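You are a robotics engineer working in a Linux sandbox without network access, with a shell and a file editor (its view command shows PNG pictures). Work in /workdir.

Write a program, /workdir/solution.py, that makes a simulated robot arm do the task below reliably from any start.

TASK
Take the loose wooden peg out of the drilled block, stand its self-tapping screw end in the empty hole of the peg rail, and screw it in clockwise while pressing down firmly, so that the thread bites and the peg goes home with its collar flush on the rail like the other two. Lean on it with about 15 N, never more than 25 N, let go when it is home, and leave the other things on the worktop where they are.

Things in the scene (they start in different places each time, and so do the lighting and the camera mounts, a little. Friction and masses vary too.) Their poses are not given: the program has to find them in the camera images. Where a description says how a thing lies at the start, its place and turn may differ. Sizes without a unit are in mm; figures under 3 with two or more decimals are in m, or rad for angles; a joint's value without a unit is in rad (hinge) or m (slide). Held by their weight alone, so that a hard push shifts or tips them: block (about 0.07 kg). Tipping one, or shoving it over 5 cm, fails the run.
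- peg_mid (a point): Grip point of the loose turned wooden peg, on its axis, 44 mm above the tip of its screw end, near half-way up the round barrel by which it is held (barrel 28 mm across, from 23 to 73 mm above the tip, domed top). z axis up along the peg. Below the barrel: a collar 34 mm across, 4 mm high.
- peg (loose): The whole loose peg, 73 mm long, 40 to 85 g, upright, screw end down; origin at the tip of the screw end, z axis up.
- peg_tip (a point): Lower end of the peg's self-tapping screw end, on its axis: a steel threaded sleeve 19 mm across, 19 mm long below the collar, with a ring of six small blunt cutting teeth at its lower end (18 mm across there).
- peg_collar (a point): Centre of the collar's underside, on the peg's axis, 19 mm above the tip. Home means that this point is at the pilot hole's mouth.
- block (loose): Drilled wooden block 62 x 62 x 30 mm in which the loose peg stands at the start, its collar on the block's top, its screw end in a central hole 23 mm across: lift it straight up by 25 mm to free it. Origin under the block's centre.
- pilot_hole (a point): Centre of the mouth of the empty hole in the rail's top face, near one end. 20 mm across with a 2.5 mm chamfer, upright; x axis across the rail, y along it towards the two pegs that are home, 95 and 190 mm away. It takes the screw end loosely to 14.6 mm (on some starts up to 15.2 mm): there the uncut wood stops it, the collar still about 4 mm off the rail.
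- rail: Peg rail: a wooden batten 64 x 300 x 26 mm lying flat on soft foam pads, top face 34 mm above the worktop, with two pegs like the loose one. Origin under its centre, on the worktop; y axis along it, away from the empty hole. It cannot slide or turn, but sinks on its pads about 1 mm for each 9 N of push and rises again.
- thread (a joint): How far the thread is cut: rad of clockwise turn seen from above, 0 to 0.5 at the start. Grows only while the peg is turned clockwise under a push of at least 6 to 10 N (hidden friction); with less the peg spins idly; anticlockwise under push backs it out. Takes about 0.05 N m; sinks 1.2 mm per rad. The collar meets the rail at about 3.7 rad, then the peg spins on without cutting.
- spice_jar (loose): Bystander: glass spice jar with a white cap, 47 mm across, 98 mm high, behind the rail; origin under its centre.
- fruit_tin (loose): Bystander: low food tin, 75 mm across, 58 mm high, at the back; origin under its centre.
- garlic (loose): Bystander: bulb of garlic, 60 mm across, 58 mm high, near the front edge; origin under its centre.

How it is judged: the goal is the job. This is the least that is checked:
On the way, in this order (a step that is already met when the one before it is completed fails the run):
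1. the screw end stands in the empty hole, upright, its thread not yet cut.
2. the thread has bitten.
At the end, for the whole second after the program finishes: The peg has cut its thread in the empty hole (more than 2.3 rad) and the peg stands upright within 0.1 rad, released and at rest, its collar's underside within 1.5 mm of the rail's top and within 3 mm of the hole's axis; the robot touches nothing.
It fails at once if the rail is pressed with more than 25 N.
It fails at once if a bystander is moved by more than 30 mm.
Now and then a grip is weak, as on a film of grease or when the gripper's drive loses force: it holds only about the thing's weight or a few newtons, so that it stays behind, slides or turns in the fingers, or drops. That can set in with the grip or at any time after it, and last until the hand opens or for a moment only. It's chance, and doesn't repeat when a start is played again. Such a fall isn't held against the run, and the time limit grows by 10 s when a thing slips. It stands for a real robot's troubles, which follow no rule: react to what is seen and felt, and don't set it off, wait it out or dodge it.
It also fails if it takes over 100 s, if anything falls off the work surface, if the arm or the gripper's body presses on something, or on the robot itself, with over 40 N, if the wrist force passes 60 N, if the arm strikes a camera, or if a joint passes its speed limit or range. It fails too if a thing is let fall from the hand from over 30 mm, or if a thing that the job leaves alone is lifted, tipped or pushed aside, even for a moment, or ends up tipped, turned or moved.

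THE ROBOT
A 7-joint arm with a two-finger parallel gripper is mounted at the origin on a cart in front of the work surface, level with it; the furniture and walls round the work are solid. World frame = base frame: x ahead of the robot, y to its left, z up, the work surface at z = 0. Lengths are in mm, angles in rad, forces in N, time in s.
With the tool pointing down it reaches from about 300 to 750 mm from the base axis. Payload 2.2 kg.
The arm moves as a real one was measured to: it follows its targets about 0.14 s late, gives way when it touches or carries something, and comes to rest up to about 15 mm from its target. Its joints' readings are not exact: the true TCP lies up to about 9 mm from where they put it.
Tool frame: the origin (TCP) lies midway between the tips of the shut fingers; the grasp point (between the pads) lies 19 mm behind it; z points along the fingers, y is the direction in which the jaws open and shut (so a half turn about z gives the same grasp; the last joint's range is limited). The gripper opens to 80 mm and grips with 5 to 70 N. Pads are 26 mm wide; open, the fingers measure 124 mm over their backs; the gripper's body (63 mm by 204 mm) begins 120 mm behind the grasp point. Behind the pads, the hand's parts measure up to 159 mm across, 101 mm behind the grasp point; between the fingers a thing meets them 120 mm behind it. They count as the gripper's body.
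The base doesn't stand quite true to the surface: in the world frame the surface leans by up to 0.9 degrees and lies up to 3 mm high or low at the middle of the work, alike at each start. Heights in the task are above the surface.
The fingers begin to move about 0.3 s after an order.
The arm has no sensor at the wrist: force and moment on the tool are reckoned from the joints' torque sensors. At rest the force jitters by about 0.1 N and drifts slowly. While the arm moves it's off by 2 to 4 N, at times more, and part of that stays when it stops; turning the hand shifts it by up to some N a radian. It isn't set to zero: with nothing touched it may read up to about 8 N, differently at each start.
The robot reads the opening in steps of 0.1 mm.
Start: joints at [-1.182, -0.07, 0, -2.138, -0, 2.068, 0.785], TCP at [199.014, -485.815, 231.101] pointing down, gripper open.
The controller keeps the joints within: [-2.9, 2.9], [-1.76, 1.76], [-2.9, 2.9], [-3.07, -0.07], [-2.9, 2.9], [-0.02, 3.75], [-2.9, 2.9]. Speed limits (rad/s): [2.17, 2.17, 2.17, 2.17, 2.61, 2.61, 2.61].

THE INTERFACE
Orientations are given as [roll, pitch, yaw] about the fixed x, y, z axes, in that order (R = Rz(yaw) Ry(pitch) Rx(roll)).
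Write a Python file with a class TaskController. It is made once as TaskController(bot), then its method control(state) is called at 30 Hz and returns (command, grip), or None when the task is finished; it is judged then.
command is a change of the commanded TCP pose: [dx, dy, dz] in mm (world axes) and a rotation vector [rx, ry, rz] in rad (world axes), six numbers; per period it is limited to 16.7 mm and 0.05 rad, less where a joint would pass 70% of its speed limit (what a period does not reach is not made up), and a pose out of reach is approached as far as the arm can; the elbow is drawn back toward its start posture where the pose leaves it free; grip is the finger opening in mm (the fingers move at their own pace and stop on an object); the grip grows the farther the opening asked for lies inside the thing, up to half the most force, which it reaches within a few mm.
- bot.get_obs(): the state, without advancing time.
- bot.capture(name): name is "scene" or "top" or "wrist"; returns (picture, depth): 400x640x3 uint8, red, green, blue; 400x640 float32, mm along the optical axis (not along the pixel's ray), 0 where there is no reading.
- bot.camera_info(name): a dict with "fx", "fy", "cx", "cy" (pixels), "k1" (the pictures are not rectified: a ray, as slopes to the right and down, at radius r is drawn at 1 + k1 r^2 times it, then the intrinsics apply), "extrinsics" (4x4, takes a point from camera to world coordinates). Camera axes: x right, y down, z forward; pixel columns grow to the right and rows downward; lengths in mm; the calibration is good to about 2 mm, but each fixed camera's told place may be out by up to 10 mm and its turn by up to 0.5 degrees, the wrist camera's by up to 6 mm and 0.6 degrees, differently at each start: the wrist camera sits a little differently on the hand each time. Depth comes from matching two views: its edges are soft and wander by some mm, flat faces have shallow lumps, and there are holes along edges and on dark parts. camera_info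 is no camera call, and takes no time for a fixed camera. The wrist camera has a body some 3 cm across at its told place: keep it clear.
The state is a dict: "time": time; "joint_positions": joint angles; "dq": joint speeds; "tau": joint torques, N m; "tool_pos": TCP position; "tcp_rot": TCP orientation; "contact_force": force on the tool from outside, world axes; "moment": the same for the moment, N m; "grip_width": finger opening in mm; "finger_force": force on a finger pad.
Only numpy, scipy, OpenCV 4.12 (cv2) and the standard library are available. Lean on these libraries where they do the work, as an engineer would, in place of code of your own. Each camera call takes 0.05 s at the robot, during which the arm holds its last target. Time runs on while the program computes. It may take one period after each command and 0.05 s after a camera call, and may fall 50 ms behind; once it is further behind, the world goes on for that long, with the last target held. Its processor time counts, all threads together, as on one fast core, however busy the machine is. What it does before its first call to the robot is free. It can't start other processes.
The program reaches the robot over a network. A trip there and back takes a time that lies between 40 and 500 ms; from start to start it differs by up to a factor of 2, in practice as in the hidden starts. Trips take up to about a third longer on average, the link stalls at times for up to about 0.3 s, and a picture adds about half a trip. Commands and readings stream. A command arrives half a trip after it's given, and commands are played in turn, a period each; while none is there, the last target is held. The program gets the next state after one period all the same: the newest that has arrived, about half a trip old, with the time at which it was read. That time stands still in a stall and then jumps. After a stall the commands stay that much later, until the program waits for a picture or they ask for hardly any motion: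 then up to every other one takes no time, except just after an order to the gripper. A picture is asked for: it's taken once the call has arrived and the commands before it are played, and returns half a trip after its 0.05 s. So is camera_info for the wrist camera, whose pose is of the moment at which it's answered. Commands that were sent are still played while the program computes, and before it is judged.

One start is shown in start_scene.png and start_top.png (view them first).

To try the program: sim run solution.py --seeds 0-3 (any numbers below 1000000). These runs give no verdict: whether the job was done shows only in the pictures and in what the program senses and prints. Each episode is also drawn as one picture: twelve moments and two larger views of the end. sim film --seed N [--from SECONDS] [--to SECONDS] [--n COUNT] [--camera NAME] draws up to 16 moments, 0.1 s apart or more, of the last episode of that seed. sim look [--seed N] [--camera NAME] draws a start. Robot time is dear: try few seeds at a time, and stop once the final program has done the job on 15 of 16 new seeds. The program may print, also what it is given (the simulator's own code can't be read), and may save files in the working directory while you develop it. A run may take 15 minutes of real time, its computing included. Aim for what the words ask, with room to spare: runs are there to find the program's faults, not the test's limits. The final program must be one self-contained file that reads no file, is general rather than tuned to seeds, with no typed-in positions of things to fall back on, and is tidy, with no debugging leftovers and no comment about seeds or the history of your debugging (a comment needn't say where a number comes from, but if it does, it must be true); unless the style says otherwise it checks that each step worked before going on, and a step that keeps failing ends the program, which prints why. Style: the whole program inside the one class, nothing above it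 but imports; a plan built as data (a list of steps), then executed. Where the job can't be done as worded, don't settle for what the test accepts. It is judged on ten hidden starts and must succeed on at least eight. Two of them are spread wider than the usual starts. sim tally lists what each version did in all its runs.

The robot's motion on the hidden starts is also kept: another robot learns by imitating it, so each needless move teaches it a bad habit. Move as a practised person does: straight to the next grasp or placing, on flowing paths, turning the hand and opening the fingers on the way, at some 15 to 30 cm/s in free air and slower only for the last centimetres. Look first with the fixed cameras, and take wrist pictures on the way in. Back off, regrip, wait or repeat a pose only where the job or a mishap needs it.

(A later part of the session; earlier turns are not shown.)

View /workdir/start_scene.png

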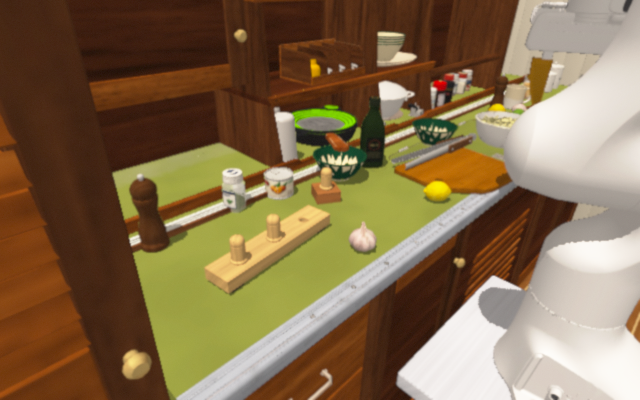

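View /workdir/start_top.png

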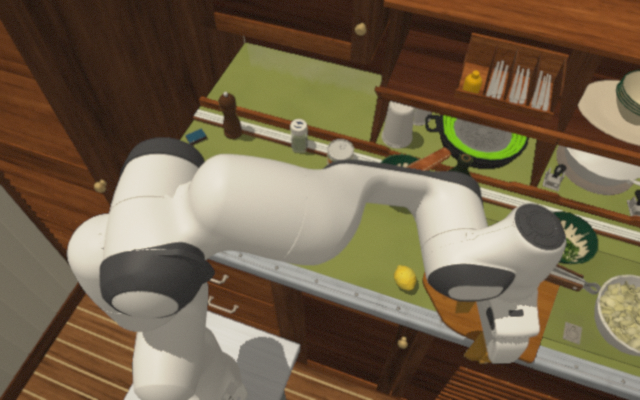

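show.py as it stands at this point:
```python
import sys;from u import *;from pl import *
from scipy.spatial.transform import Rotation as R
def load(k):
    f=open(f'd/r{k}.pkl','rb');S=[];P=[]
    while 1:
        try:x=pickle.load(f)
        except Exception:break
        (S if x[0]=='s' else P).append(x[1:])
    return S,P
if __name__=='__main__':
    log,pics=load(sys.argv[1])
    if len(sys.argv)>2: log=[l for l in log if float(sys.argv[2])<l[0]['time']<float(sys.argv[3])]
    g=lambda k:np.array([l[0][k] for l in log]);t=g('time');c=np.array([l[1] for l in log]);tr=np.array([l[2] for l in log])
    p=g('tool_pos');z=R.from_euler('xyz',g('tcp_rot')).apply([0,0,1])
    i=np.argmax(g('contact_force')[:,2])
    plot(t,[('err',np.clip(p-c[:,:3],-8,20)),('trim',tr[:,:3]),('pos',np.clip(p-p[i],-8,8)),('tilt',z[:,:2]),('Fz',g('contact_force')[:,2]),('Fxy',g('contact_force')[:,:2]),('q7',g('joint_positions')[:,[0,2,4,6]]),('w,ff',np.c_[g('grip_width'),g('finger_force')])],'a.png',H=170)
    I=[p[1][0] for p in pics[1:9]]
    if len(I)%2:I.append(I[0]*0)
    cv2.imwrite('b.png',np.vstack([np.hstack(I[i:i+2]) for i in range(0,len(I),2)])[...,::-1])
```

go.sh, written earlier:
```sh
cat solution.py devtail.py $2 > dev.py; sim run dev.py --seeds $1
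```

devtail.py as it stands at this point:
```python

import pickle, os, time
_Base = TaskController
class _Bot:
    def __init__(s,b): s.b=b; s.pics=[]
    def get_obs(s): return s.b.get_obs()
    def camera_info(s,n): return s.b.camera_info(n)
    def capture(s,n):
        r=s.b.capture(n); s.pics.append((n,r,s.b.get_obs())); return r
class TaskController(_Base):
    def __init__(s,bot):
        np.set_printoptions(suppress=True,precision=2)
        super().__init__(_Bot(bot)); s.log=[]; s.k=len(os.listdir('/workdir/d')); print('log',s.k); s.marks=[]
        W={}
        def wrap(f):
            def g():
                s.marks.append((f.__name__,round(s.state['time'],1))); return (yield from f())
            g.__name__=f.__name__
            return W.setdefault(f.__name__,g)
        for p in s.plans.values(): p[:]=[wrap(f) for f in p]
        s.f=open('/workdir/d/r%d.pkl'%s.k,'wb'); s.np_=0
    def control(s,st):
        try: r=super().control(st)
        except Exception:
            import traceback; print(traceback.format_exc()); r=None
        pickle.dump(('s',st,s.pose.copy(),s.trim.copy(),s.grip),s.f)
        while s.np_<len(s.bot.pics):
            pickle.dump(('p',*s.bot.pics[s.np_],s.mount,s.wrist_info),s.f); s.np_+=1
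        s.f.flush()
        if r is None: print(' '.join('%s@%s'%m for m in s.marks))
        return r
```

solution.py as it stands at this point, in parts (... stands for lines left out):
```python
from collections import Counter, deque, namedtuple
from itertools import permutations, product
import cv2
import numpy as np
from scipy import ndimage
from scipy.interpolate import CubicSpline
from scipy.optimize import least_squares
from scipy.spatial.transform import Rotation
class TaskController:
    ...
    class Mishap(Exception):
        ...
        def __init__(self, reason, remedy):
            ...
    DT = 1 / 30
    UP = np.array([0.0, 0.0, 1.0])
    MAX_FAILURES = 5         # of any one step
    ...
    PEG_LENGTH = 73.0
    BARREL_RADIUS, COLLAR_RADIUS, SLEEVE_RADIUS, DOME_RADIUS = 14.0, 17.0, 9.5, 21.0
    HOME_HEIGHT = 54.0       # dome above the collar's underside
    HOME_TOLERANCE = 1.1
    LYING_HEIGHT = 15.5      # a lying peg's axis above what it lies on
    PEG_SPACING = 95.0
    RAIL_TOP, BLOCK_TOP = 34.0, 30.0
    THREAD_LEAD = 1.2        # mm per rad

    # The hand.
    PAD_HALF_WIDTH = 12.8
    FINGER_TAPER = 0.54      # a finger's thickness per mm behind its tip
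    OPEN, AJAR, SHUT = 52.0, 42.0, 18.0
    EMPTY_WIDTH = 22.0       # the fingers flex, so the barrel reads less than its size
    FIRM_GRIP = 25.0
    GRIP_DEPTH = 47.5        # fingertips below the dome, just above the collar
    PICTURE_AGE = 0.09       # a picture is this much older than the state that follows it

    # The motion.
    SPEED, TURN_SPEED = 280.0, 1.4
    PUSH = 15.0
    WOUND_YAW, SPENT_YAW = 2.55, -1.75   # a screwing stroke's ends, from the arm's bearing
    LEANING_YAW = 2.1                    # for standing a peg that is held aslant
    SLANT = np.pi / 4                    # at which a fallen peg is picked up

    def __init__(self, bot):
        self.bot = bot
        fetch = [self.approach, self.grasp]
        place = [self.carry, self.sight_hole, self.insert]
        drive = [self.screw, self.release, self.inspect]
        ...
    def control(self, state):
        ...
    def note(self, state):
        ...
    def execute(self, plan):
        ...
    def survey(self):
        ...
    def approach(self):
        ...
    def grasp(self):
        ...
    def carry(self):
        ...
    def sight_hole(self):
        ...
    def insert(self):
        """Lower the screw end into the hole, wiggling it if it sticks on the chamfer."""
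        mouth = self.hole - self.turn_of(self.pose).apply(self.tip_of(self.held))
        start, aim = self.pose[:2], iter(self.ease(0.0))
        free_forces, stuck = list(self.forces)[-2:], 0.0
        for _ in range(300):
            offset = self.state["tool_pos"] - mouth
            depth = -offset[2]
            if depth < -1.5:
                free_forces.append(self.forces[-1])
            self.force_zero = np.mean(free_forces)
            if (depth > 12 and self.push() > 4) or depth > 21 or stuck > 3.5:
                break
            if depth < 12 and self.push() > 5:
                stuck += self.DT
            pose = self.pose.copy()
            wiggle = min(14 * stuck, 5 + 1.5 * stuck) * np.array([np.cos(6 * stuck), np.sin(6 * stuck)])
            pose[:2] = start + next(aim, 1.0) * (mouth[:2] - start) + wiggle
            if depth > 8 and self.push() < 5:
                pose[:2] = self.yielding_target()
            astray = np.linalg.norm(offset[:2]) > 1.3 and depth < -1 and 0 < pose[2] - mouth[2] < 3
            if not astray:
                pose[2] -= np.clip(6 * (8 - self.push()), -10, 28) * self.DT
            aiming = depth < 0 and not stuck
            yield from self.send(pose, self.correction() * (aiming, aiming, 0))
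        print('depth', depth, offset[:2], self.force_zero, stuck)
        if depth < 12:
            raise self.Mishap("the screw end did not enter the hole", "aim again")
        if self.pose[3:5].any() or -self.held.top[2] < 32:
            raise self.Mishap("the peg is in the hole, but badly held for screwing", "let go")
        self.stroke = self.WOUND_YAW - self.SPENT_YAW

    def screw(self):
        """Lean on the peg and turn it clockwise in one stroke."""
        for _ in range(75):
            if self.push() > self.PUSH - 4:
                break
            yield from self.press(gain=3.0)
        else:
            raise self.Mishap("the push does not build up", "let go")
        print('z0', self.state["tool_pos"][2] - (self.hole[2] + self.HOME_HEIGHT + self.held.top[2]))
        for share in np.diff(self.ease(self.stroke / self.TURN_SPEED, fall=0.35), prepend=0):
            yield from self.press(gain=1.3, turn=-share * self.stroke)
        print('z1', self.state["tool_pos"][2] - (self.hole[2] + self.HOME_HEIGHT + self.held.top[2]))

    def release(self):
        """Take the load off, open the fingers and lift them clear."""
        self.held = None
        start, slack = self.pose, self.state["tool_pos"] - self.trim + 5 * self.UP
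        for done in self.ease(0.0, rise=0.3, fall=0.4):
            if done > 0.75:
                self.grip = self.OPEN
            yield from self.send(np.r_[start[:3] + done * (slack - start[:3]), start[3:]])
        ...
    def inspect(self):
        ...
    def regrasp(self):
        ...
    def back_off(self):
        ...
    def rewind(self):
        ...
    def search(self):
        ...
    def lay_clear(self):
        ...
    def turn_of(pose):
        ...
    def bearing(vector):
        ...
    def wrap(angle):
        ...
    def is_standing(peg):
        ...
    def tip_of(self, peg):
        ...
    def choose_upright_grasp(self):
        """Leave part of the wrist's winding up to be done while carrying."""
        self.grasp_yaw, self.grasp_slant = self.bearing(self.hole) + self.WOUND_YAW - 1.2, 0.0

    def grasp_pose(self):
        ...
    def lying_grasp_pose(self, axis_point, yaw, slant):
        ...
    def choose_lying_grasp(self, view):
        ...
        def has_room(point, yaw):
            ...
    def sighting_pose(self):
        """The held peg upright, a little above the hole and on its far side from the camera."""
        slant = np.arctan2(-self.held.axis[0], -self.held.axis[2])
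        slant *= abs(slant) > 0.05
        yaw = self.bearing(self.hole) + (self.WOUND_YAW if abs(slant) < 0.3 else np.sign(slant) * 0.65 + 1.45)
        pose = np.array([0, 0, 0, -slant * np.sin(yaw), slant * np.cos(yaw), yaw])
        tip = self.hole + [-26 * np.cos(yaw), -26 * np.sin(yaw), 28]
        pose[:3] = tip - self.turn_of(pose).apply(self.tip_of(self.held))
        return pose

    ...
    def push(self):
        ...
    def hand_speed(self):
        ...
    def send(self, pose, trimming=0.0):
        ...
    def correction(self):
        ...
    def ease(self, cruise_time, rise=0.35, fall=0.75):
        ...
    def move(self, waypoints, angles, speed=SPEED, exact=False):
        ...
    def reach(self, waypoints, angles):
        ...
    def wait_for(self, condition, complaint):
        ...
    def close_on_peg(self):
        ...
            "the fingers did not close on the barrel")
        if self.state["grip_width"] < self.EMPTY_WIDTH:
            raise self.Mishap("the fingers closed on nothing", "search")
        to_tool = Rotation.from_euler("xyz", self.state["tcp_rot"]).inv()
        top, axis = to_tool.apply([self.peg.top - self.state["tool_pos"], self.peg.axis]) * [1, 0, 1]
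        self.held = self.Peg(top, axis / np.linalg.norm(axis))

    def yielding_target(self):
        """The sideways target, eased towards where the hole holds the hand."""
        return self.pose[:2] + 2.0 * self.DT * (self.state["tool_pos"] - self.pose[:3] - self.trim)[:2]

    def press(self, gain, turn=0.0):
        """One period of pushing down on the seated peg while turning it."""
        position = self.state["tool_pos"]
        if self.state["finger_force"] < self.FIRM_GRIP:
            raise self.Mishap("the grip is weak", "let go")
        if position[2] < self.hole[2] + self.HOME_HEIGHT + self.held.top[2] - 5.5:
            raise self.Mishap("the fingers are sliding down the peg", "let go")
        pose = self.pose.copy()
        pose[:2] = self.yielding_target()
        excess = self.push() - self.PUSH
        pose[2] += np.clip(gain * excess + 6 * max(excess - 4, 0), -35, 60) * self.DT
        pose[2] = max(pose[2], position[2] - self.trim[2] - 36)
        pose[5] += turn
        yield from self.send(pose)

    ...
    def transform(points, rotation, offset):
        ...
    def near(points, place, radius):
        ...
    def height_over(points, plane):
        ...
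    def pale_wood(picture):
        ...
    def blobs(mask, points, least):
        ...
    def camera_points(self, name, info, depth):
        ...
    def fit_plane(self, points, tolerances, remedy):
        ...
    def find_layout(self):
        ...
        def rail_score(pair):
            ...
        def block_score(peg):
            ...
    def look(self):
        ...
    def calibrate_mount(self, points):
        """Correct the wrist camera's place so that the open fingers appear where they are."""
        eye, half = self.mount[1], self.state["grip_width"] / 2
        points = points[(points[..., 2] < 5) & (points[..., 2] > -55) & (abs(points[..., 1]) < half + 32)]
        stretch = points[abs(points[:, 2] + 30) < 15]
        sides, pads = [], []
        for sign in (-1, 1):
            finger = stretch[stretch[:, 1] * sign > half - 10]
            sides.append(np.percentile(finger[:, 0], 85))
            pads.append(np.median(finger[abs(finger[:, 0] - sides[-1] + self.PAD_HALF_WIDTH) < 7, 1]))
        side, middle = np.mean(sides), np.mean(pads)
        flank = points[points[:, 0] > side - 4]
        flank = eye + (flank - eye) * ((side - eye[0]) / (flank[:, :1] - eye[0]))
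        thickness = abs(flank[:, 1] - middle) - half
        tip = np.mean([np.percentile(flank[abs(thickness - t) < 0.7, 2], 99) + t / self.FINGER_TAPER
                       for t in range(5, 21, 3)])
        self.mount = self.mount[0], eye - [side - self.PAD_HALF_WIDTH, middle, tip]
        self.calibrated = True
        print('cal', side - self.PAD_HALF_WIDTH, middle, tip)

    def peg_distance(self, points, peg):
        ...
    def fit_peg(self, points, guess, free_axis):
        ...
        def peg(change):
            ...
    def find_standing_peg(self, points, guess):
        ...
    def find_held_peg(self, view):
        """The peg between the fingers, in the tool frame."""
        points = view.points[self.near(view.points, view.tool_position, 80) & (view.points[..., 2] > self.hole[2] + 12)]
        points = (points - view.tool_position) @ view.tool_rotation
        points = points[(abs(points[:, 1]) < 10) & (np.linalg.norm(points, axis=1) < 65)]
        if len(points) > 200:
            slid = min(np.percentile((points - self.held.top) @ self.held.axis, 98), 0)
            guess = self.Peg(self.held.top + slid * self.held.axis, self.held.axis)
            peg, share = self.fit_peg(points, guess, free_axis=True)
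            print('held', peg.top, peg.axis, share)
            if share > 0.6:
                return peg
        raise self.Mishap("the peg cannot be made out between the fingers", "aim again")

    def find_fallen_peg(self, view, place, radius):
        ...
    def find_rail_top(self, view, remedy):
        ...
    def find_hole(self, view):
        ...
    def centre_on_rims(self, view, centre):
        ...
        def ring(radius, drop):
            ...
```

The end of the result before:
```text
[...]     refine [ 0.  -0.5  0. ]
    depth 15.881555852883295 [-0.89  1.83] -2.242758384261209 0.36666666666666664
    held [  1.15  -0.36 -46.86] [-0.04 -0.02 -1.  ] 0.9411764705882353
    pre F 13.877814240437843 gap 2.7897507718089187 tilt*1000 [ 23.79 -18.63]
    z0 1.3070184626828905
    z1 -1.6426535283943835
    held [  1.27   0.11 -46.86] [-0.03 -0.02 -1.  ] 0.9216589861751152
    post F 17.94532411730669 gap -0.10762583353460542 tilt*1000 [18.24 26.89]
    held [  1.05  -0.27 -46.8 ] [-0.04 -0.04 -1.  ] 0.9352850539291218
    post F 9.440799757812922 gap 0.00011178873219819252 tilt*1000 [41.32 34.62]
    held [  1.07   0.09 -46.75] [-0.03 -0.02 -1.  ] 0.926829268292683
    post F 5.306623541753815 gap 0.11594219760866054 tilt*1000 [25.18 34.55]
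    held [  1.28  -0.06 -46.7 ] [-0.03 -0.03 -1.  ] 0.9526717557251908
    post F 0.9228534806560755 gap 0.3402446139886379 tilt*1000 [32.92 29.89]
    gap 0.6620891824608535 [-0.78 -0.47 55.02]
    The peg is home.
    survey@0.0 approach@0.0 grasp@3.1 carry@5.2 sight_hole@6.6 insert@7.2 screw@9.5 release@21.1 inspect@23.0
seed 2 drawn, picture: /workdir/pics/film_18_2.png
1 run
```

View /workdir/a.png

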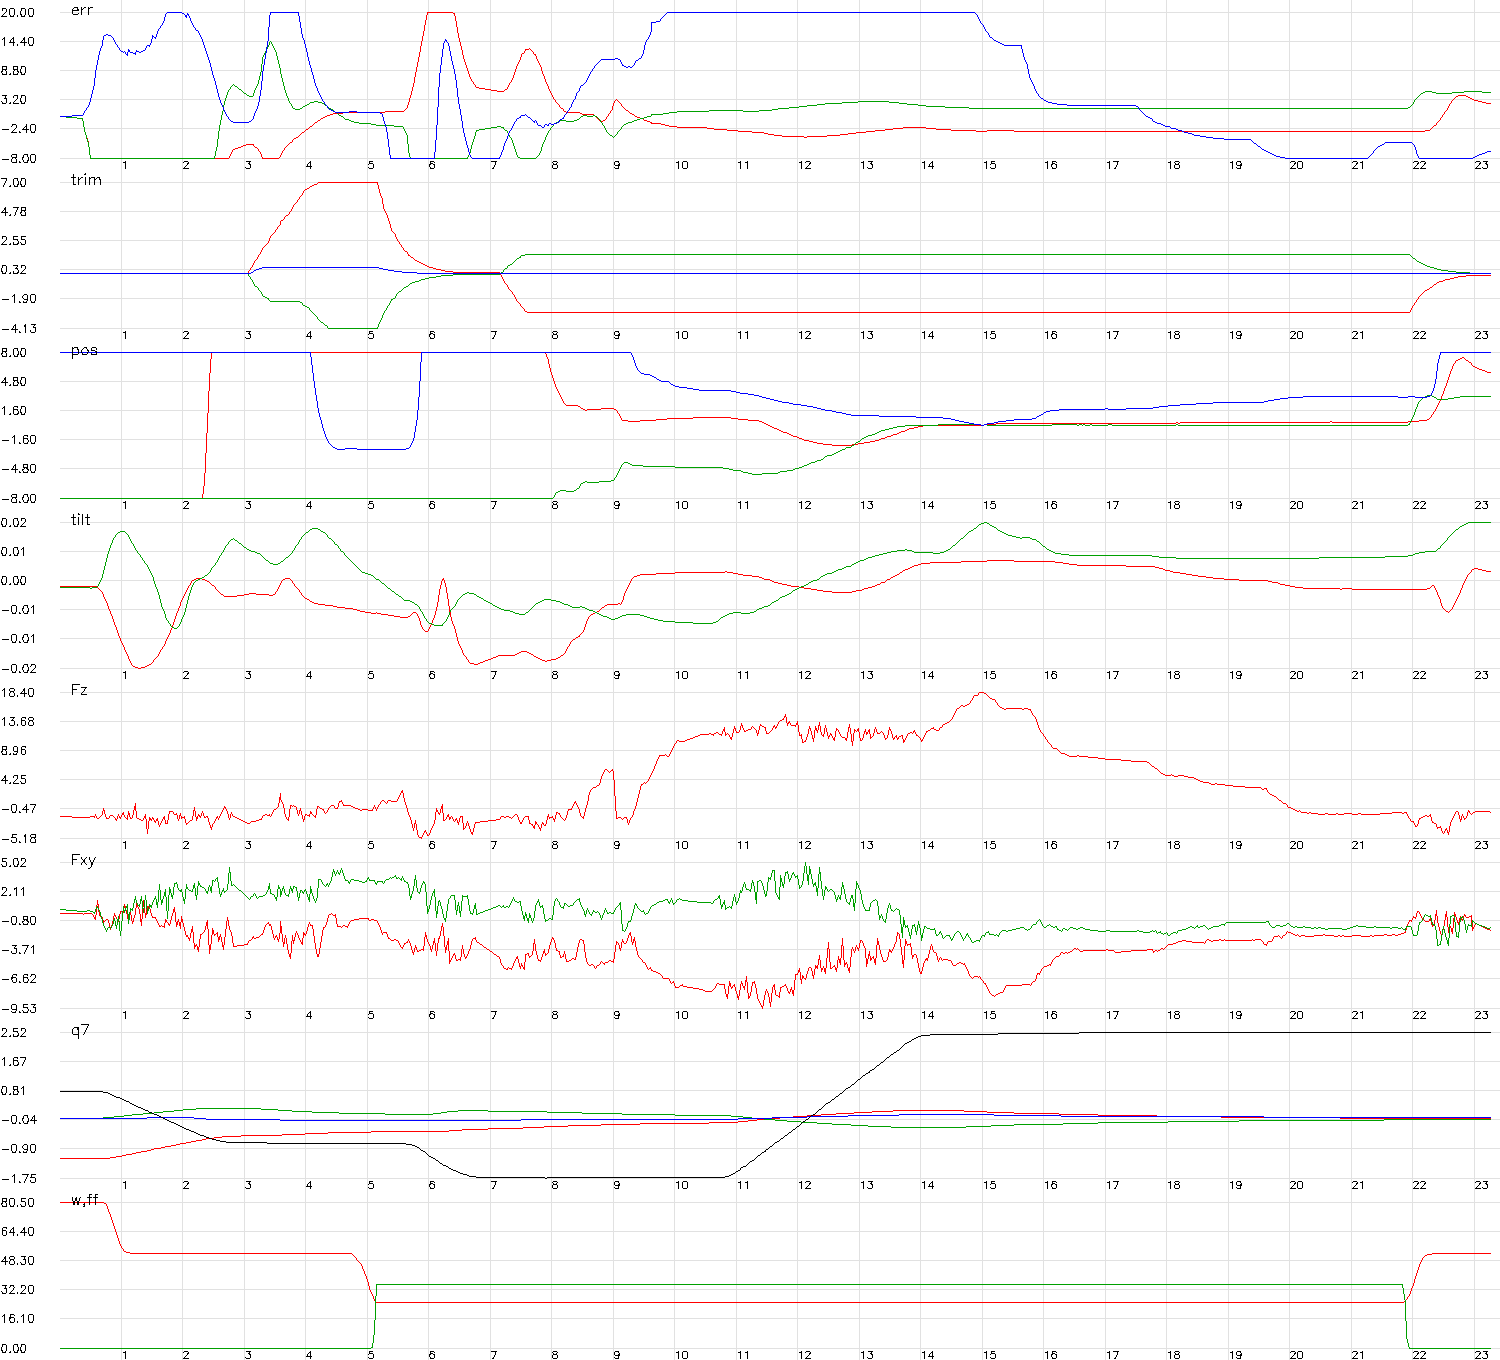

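```bash
cd /workdir; python3 - <<'E'
exec(open('ed.py').read())
rep('''            astray = np.linalg.norm(offset[:2]) > 1.3 and depth < -1 and 0 < pose[2] - mouth[2] < 3
            if not astray:
''','''            at_mouth = depth < -1 and min(pose[2] - mouth[2], -depth - 3) < 3
            if not (at_mouth and np.linalg.norm(offset[:2]) > 1.5):
''')
save()
E
sed -i "s/s.k=len(os.listdir('\/workdir\/d'))/s.k=int(time.time()*100)%10**7/" devtail.py
sh go.sh 3-8
```

```text
seed 3: ran (18.02 s)
  peaks (forces smoothed over 0.04 s; joint_speed as a share of its limit): {'wrist_N': 19.8, 'joint_speed': 0.54}
  printed:
    log 1637005
    cal 0.33428288 0.6857538 0.8551881413362405
    held [  2.65   0.41 -47.04] [-0.02  0.02 -1.  ] 0.9253499222395023
    dip (21.761863708496094, 21.82720184326172) [ 2.07  1.81 -2.26]
    refine [ 0.5  -0.25  0.  ]
    depth 16.337500040195522 [-0.88  0.49] -0.7381052867181757 0.06666666666666667
    z0 1.7184502020634085
    z1 -0.60711595307653
    gap 0.8448722418482788 [ 1.14 -0.04 55.4 ]
    The peg is home.
    survey@0.0 approach@0.0 grasp@3.1 carry@5.4 sight_hole@7.3 insert@7.8 screw@10.1 release@13.9 inspect@15.9
seed 4: ran (19.14 s)
  peaks (forces smoothed over 0.04 s; joint_speed as a share of its limit): {'wrist_N': 15.26, 'joint_speed': 0.52}
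  printed:
    log 1637005
    cal 1.4224443 0.70651245 8.200816492808865
    held [  2.09   0.06 -48.17] [-0.03  0.01 -1.  ] 0.9259796806966618
    dip (21.23771858215332, 21.062023162841797) [ 3.87  3.32 -2.05]
    refine [ 0.5 -0.5  0. ]
    depth 16.284003899287796 [-1.19  1.69] -0.9050283886786181 0.36666666666666664
    z0 1.977687197086368
    z1 -1.7342253967741286
    gap 0.6561787851217815 [ 0.32  1.   55.22]
    The peg is home.
    survey@0.0 approach@0.0 grasp@3.1 carry@5.8 sight_hole@7.6 insert@8.3 screw@11.3 release@15.3 inspect@17.2
seed 5: ran (24.82 s)
  peaks (forces smoothed over 0.04 s; joint_speed as a share of its limit): {'wrist_N': 16.59, 'joint_speed': 0.52}
  printed:
    log 1637007
    cal 4.4402876 2.1605997 5.43770897797927
    held [  1.57  -0.77 -46.63] [-0.03 -0.02 -1.  ] 0.9417637271214643
    dip (21.140689849853516, 18.36520004272461) [ 5.45  1.6  -1.34]
    refine [ 1.5 -0.5  0. ]
    depth 12.037571892209776 [1.83 0.23] -0.4414072726682593 0.13333333333333333
    screw: the fingers are sliding down the peg; next: let go.
    gap 3.3239223206600457 [-0.4   0.36 57.79]
    inspect: the collar is 3.3 mm off the rail; next: tighten.
    z0 0.46887342316527736
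    z1 -2.4070811229393954
    gap 0.8562938367026263 [-0.25  0.33 54.91]
    The peg is home.
    survey@0.0 approach@0.0 grasp@3.4 carry@5.8 sight_hole@7.8 insert@8.4 screw@11.7 release@11.9 inspect@14.0 rewind@14.6 grasp@14.6 screw@17.0 release@21.0 inspect@22.9
seed 6: ran (53.08 s)
  peaks (forces smoothed over 0.04 s; joint_speed as a share of its limit): {'wrist_N': 18.0, 'joint_speed': 0.54}
  printed:
    log 1637006
    cal -0.27937412 2.4854355 -0.41919587513317297
    held [  2.26  -0.26 -47.13] [-0.03 -0.01 -1.  ] 0.9477726574500768
    dip (21.67919921875, 21.50215721130371) [ 3.29  2.78 -3.13]
    refine [ 0.25 -0.5   0.  ]
    depth 16.461781286849067 [-1.54  1.79] -0.031038325928308505 2.6333333333333337
    z0 1.6484101360520995
    z1 -0.8490949787861339
    gap 1.580326721212387 [ 1.25  0.75 56.09]
    inspect: the collar is 1.6 mm off the rail; next: tighten.
    screw: the grip is weak; next: let go.
    gap 1.5454356308428814 [-1.21 -0.01 55.52]
    inspect: the collar is 1.5 mm off the rail; next: tighten.
    z0 -0.58094188007491
    z1 -1.7473722362396416
    gap 1.144964278598401 [ 1.1  -0.21 55.28]
    inspect: the collar is 1.1 mm off the rail; next: tighten.
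    screw: the grip is weak; next: let go.
    gap 1.111601692327305 [-0.82  0.14 54.93]
    inspect: the collar is 1.1 mm off the rail; next: tighten.
    z0 -1.3908458087859756
    z1 -1.92893022554059
    gap 1.0110571617646897 [ 0.83 -0.15 55.16]
    The peg is home.
    survey@0.0 approach@0.0 grasp@3.5 carry@5.8 sight_hole@7.4 insert@7.8 screw@12.9 release@16.7 inspect@18.8 rewind@19.5 grasp@22.2 screw@25.1 release@25.3 inspect@27.2 rewind@27.7 grasp@27.7 screw@30.5 release@33.2 inspect@35.2 rewind@35.8 grasp@38.2 screw@41.0 release@41.1 inspect@43.1 rewind@43.5 grasp@43.5 screw@46.1 release@48.7 inspect@50.8
seed 7: ran (18.61 s)
  peaks (forces smoothed over 0.04 s; joint_speed as a share of its limit): {'wrist_N': 15.05, 'joint_speed': 0.52}
  printed:
    log 1638702
    cal 0.03137493 -1.0006914 1.0349973588919648
    held [  1.36  -0.1  -46.33] [-0.02 -0.   -1.  ] 0.9258675078864353
    dip (20.56647491455078, 21.4255313873291) [ 2.16  1.75 -2.41]
    refine [ 0.  -0.5  0. ]
    depth 16.65799816790426 [-0.6   1.17] -0.02765586657853869 0.0
    z0 1.3672069131300333
    z1 -2.0672399093132228
    gap 0.28024754755151093 [-0.27  0.94 54.9 ]
    The peg is home.
    survey@0.0 approach@0.0 grasp@3.3 carry@5.5 sight_hole@7.1 insert@7.4 screw@10.3 release@14.3 inspect@16.4
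seed 8: ran (30.37 s)
  peaks (forces smoothed over 0.04 s; joint_speed as a share of its limit): {'wrist_N': 18.66, 'joint_speed': 0.53}
  printed:
    log 1638819
    cal -1.4759283 -1.5161943 1.7485607644485264
    held [  2.12  -0.16 -46.53] [-0.03 -0.01 -1.  ] 0.933649289099526
    dip (22.074016571044922, 21.836271286010742) [ 1.44  2.05 -1.25]
    refine [ 0.25 -0.5   0.  ]
    depth 16.32136563950432 [-0.8  2.1] 0.9180618042583566 0.4666666666666666
    z0 1.4027338511696925
    z1 -1.2692336730458678
    gap 1.3722711863937391 [-0.71 -0.37 55.92]
    inspect: the collar is 1.4 mm off the rail; next: tighten.
    z0 -1.1764591909727997
    z1 -2.0472469035525975
    gap 0.8280228777868928 [ 0.46 -0.13 54.9 ]
    The peg is home.
    survey@0.0 approach@0.0 grasp@3.5 carry@5.9 sight_hole@7.8 insert@8.3 screw@11.4 release@15.6 inspect@17.6 rewind@18.3 grasp@20.9 screw@23.6 release@26.4 inspect@28.4
seed 3 drawn, picture: /workdir/pics/film_24_3.png
seed 4 drawn, picture: /workdir/pics/film_24_4.png
seed 5 drawn, picture: /workdir/pics/film_24_5.png
seed 6 drawn, picture: /workdir/pics/film_24_6.png
seed 7 drawn, picture: /workdir/pics/film_24_7.png
seed 8 drawn, picture: /workdir/pics/film_24_8.png
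6 run
```

```bash
cd /workdir; sed -i "s/s.k=int(time.time()\*100)%10\*\*7/s.k=int(time.time()*1e5)%10**8/" devtail.py; python3 show.py 1637006 4 20; cp a.png c.png; python3 show.py 1638819 4 30
```

View /workdir/c.png

View /workdir/a.png

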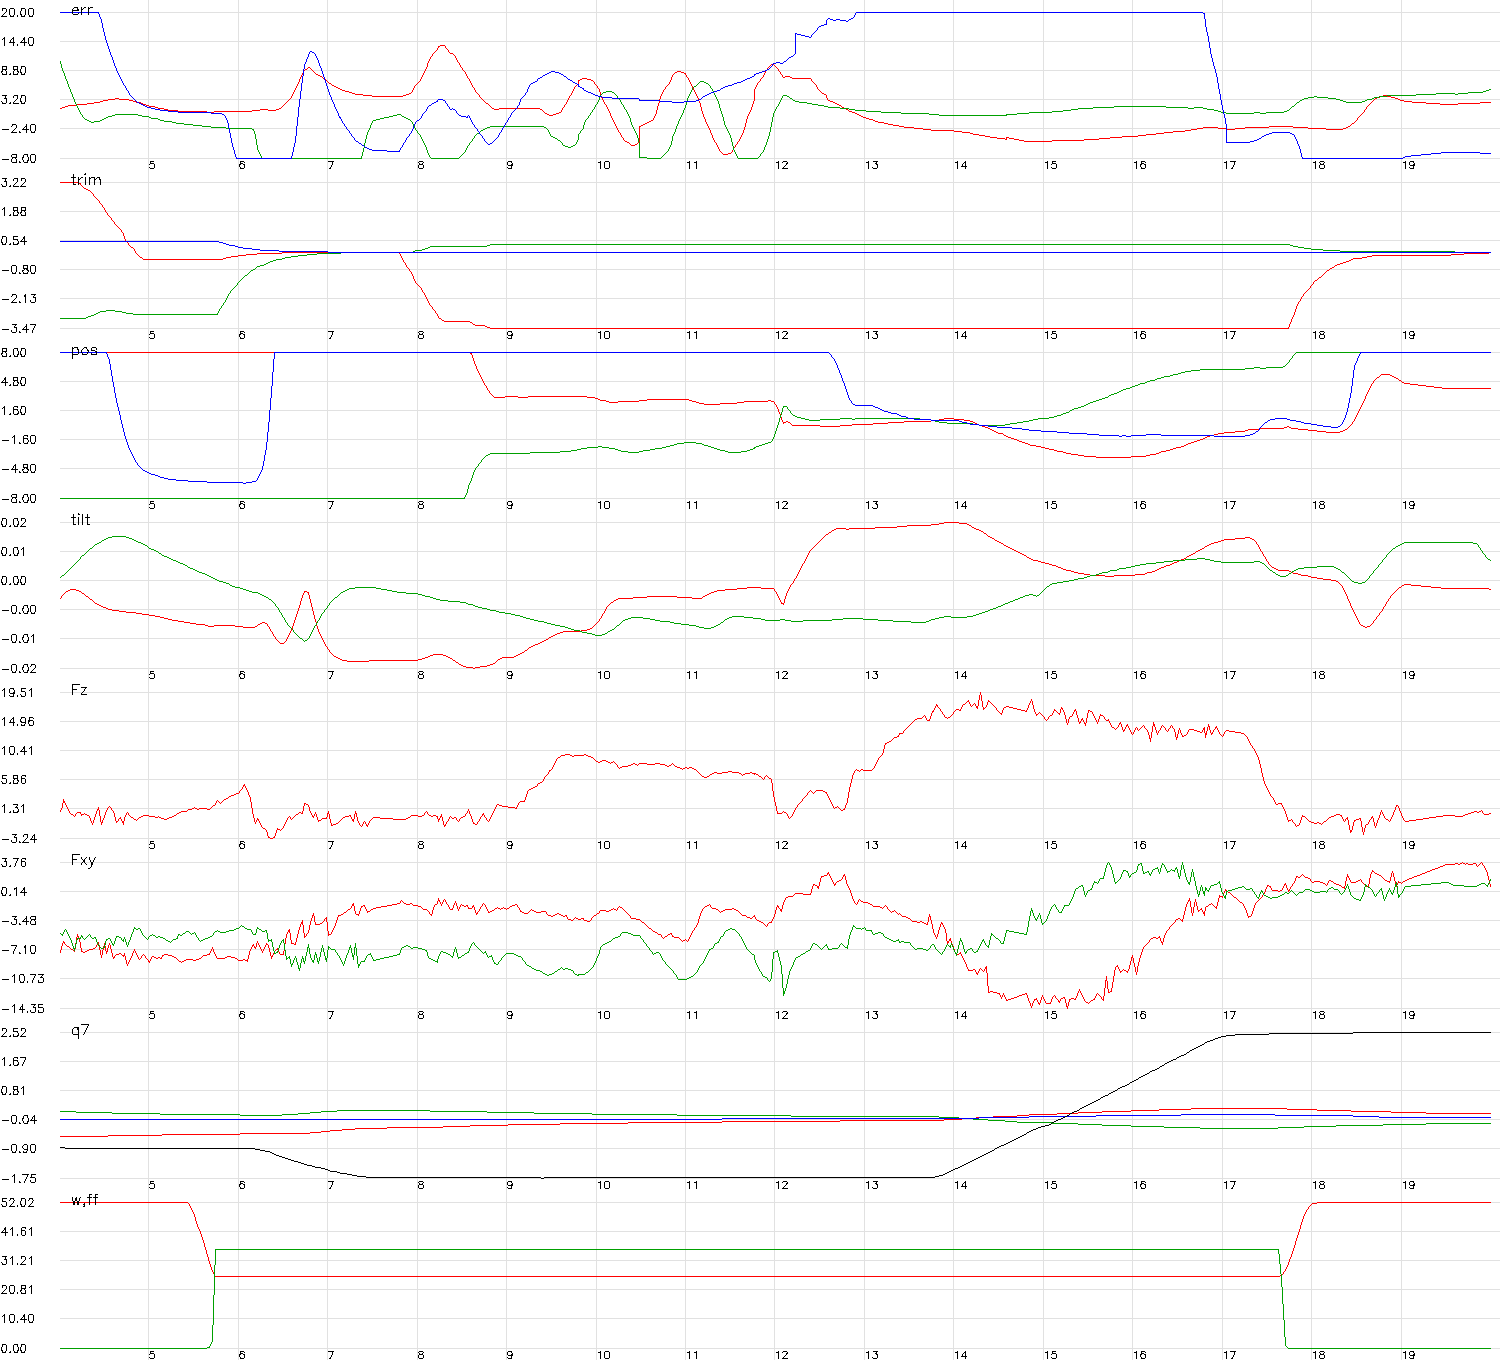

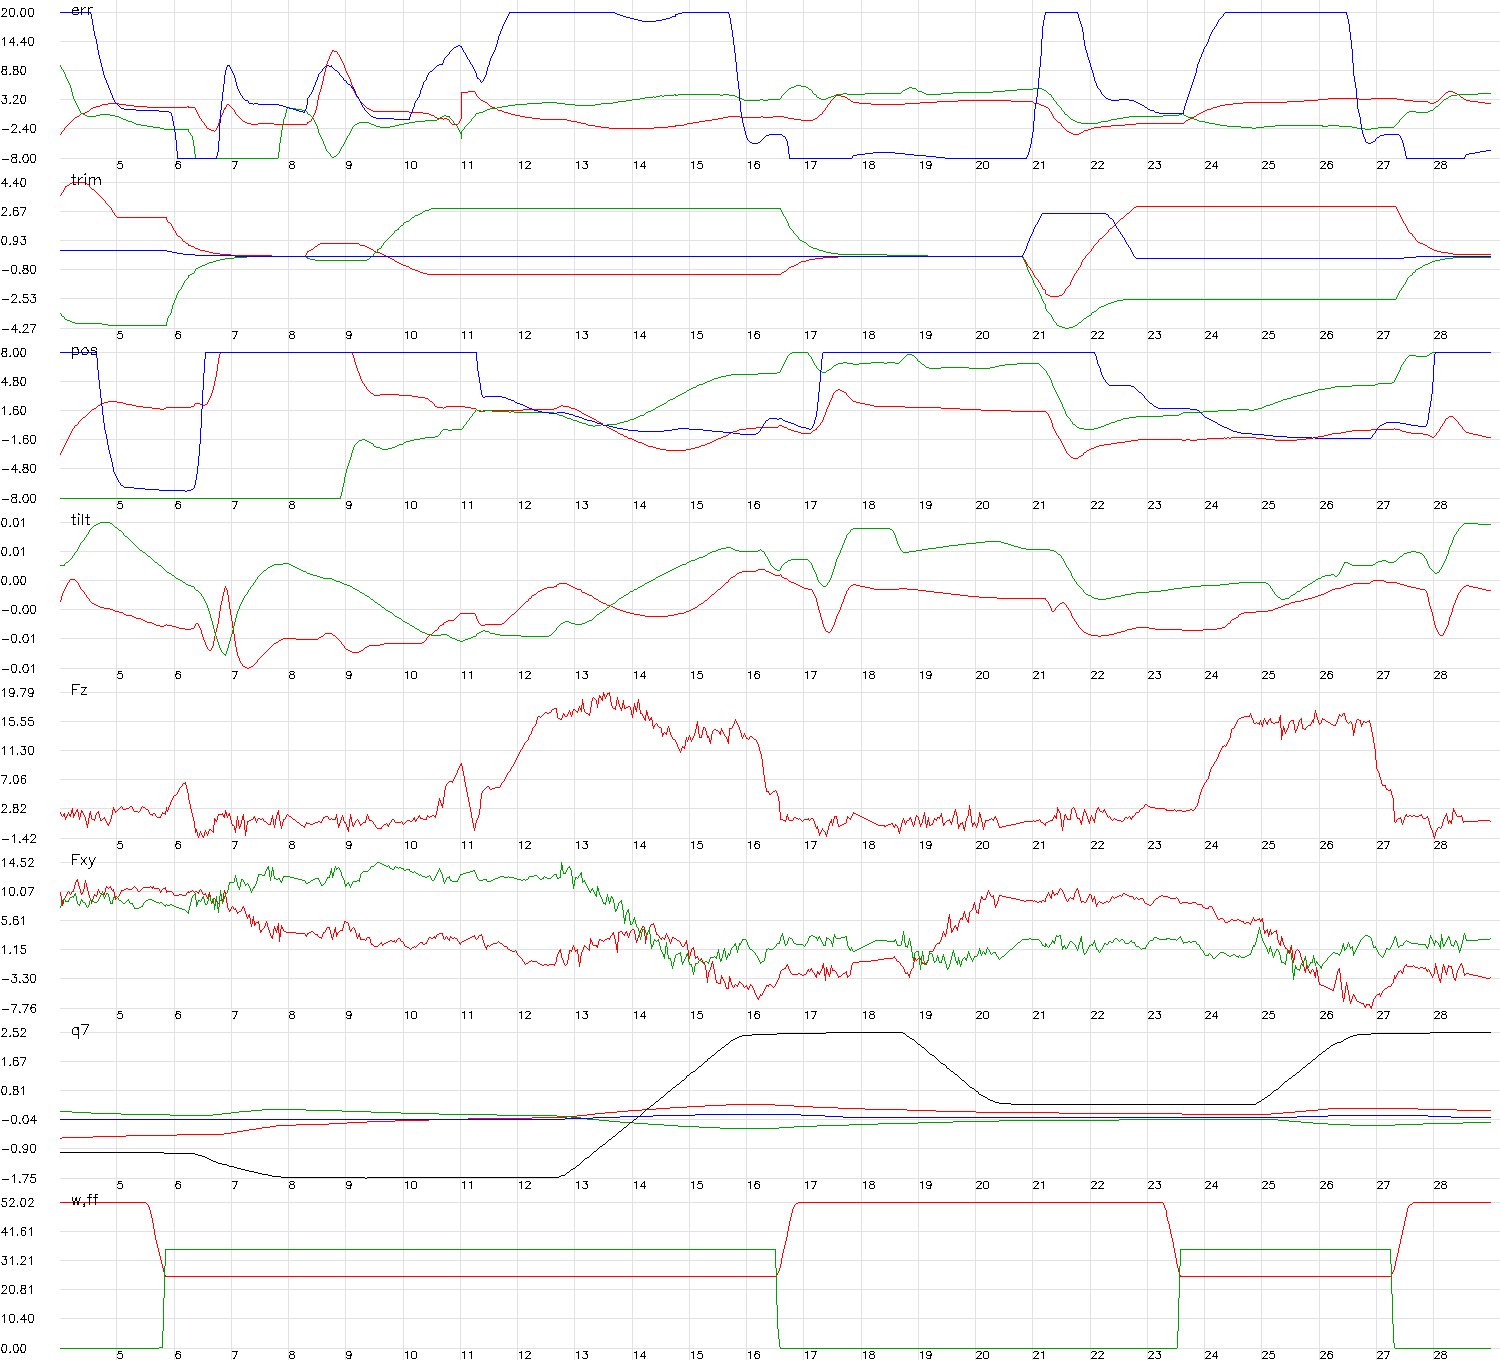

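```bash
cd /workdir; cat > an4.py <<'E'
from show import *;from solution import TaskController as T
import io,contextlib
np.set_printoptions(suppress=True,precision=3,linewidth=170)
for k in sys.argv[1:]:
    S,P=load(k);t=T(None);o=[]
    for j,(n,(im,d),st,mount,info) in enumerate(P[1:4]):
        p=st['tool_pos'];r=R.from_euler('xyz',st['tcp_rot']).as_matrix();eye=p+r@mount[1]
        pts=t.transform(t.camera_points('wrist',info,d),r@mount[0],eye)
        pl=t.fit_plane(pts[t.near(pts,p,150)&(abs(pts[...,2])<20)],(8,3,2),None);o.append(pl[:2]*1000)
        if j==1:
            q=(pts[np.isfinite(pts[...,0])]-p)@r
            res=[]
            for zmax in (20,-2,-8):
                m=q[(abs(q[:,1])<10)&(np.linalg.norm(q,axis=1)<65)&(q[:,2]<zmax)]
                g=t.Peg(np.array([1.,0,-47]),-t.UP);pg,sh=t.fit_peg(m,g,True);res+=[t.tip_of(pg)[:2].round(1),pg.axis[:2]]
            pg,sh=t.fit_peg(m,g,False)
    print(k,*[x.round(0) for x in o],'|',*res,pg.top.round(1))
E
python3 an4.py 10 13 15 16 17 1637006 1637007 1638702 1638819
```

```text
10 [-10.   9.] [2. 1.] [18. 11.] | [-1.6  0.9] [-0.017 -0.018] [-2.   0.6] [-0.008 -0.009] [-1.4  1. ] [-0.019 -0.018] [ -2.4   0.1 -49.2]
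13 [-7.  6.] [ 4. -2.] [15.  9.] | [3.5 0.6] [-0.016 -0.009] [3.1 0.8] [-0.009 -0.012] [3.2 0.7] [-0.011 -0.011] [  2.7   0.1 -47.3]
15 [1. 3.] [7. 4.] [6. 5.] | [ 3.8 -0.1] [-0.027  0.003] [ 3.3 -0.3] [-0.017  0.006] [ 3.9 -0.3] [-0.027  0.007] [  2.5   0.  -48. ]
16 [1. 3.] [7. 4.] [ 9. 12.] | [3.5 0.1] [-0.021 -0.   ] [3.3 0. ] [-0.019  0.002] [3.4 0.2] [-0.02  -0.003] [  2.4   0.1 -48.4]
17 [8. 4.] [ 8. 10.] [ 7. 13.] | [3.3 1.1] [-0.023 -0.014] [3.3 1.1] [-0.025 -0.015] [3.6 0.7] [-0.032 -0.008] [  2.    0.3 -46.7]
1637006 [-2.  3.] [6. 2.] [11. 12.] | [4.2 0.2] [-0.028 -0.006] [4.  0.3] [-0.024 -0.009] [ 4.4 -0. ] [-0.031 -0.001] [  2.8  -0.1 -47.2]
1637007 [1. 5.] [6. 7.] [5. 9.] | [3.4 0.9] [-0.026 -0.02 ] [3.2 1.3] [-0.022 -0.029] [3.5 1.8] [-0.027 -0.039] [  2.1  -0.1 -46.6]
1638702 [3. 0.] [12.  4.] [ 6. 15.] | [ 2.7 -0.3] [-0.018  0.006] [2.6 0. ] [-0.015  0.001] [ 2.8 -0.6] [-0.018  0.011] [  1.8   0.  -46.3]
1638819 [7. 3.] [10. 11.] [ 2. 12.] | [4.  0.7] [-0.025 -0.012] [4.  0.8] [-0.025 -0.013] [4.4 0.7] [-0.032 -0.013] [  2.7   0.1 -46.6]
```

```bash
cd /workdir; python3 - <<'E'
exec(open('ed.py').read())
rep("    PUSH = 15.0\n","    FIRST_PUSH, LAST_PUSH = 14.0, 16.5   # the collar takes a share of the push at the end\n    SKID = 0.4               # mm per N by which pushing down also drives the hand outwards\n")
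rep("WOUND_YAW, SPENT_YAW = 2.55, -1.75   #","WOUND_YAW, SPENT_YAW = 2.7, -1.8     #")
rep("    LEANING_YAW = 2.1                    # for standing a peg that is held aslant\n","")
rep("WOUND_YAW - 1.2","WOUND_YAW - 1.3")
sub('screw','''
    def screw(self):
        """Lean on the peg and turn it clockwise in one stroke."""
        for _ in range(75):
            if self.push() > self.FIRST_PUSH - 3:
                break
            yield from self.press(self.FIRST_PUSH, gain=3.5)
        else:
            raise self.Mishap("the push does not build up", "let go")
        print('z0', self.state["tool_pos"][2] - (self.hole[2] + self.HOME_HEIGHT + self.held.top[2]))
        turned = self.stroke * self.ease(self.stroke / self.TURN_SPEED, fall=0.35)
        for angle, turn in zip(turned, np.diff(turned, prepend=0)):
            force = np.interp(self.stroke - angle, (2.2, 3.2), (self.LAST_PUSH, self.FIRST_PUSH))
            yield from self.press(force, gain=1.5, turn=-turn)
        print('z1', self.state["tool_pos"][2] - (self.hole[2] + self.HOME_HEIGHT + self.held.top[2]))
''')
rep("def press(self, gain, turn=0.0)","def press(self, force, gain, turn=0.0)")
rep("excess = self.push() - self.PUSH","excess = self.push() - force")
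rep("6 * max(excess - 4, 0)","6 * max(self.push() - 20, 0)")
rep("        pose[:2] = self.yielding_target()\n        excess","        pose[:2] = self.yielding_target(force)\n        excess")
rep("pose[:2] = self.yielding_target()","pose[:2] = self.yielding_target(0.0)")
sub('yielding_target','''
    def yielding_target(self, push):
        """The sideways target, eased towards the one that puts no side load on the seated peg."""
        position = self.state["tool_pos"][:2]
        neutral = position * (1 - self.SKID * push / np.linalg.norm(position)) - self.trim[:2]
        return self.pose[:2] + 2.0 * self.DT * (neutral - self.pose[:2])
''')
rep("min(pose[2] - mouth[2], -depth - 3) < 3","min(pose[2] - mouth[2], -depth - 4) < 5")
rep("self.correction() * (aiming, aiming, 0))","self.correction() * aiming)")
rep("[-26 * np.cos(yaw), -26 * np.sin(yaw), 28]","[-26 * np.cos(yaw), -26 * np.sin(yaw), 32]")
rep("(self.WOUND_YAW if abs(slant) < 0.3 else np.sign(slant) * 0.65 + 1.45)","(self.WOUND_YAW if abs(slant) < 0.3 else np.pi / 2 + 0.5 * np.sign(slant))")
rep("slant *= abs(slant) > 0.05","slant *= abs(slant) > 0.07")
rep('''            print('held', peg.top, peg.axis, share)
''','''            if peg.axis[2] < -np.cos(0.06):  # less tilt than the depth can tell
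                peg, share = self.fit_peg(points, self.Peg(peg.top, -self.UP), free_axis=False)
            print('held', peg.top, peg.axis, share)
''')
rep("for t in range(5, 21, 3)])","for t in range(5, 21, 3)]) - self.FINGER_BLUNTING")
rep("    OPEN, AJAR","    FINGER_BLUNTING = 2.0    # by which the tip falls short of a point\n    OPEN, AJAR")
rep("GRIP_DEPTH = 47.5 ","GRIP_DEPTH = 46.5 ")
save()
E
sh go.sh 6,8,5 2>&1 | grep -vE "cal|dip|refine"
```

```text
seed 6: ran (30.0 s, 0.05 s of it while the program computed)
  peaks (forces smoothed over 0.04 s; joint_speed as a share of its limit): {'wrist_N': 18.41, 'joint_speed': 0.54}
  printed:
    log 55615046
    held [  2.57  -0.07 -45.99] [-0. -0. -1.] 0.9150227617602428
    depth 16.059485831436056 [-0.05  1.14] -0.32705185746866705 0.0
    z0 1.9600335527774817
    z1 -0.6874748688253121
    gap 1.3907779594457068 [ 0.91  0.48 55.9 ]
    inspect: the collar is 1.4 mm off the rail; next: tighten.
    z0 -1.1839965392964515
    z1 -1.8840592808838963
    gap 1.0587819871209376 [ 0.22  0.2  55.12]
    The peg is home.
    survey@0.0 approach@0.0 grasp@3.5 carry@5.8 sight_hole@7.4 insert@7.8 screw@11.1 release@15.1 inspect@17.2 rewind@18.1 grasp@20.6 screw@23.5 release@26.1 inspect@28.1
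seed 8: ran (30.87 s)
  peaks (forces smoothed over 0.04 s; joint_speed as a share of its limit): {'wrist_N': 20.22, 'joint_speed': 0.53}
  printed:
    log 55616803
    held [  3.19   0.01 -46.84] [-0. -0. -1.] 0.9065849923430321
    depth 18.235760919508003 [0.12 0.29] 1.448782609155275 0.0
    z0 -0.25856091050432184
    z1 -3.1394695628152505
    gap 1.1005561480374624 [-0.12 -0.65 55.65]
    inspect: the collar is 1.1 mm off the rail; next: tighten.
    z0 -1.6174653671876413
    z1 -2.4714857973602307
    gap 0.6733593004189444 [ 0.1   0.07 54.69]
    The peg is home.
    survey@0.0 approach@0.0 grasp@3.6 carry@6.4 sight_hole@8.3 insert@8.7 screw@12.4 release@16.4 inspect@18.5 rewind@19.2 grasp@21.6 screw@24.4 release@26.9 inspect@28.8
seed 5: ran (19.55 s)
  peaks (forces smoothed over 0.04 s; joint_speed as a share of its limit): {'wrist_N': 19.3, 'joint_speed': 0.53}
  printed:
    log 55615218
    held [  2.29  -0.14 -45.91] [-0. -0. -1.] 0.9089403973509934
    depth 16.578956517302345 [-0.28  0.1 ] -0.831188145330111 0.0
    z0 1.068291550322698
    z1 -1.4323848743299976
    gap 0.8192983384659414 [-0.1  -0.27 55.22]
    The peg is home.
    survey@0.0 approach@0.0 grasp@3.5 carry@5.8 sight_hole@7.9 insert@8.5 screw@11.4 release@15.5 inspect@17.5
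seed 5 drawn, picture: /workdir/pics/film_27_5.png
seed 6 drawn, picture: /workdir/pics/film_27_6.png
seed 8 drawn, picture: /workdir/pics/film_27_8.png
3 run
```

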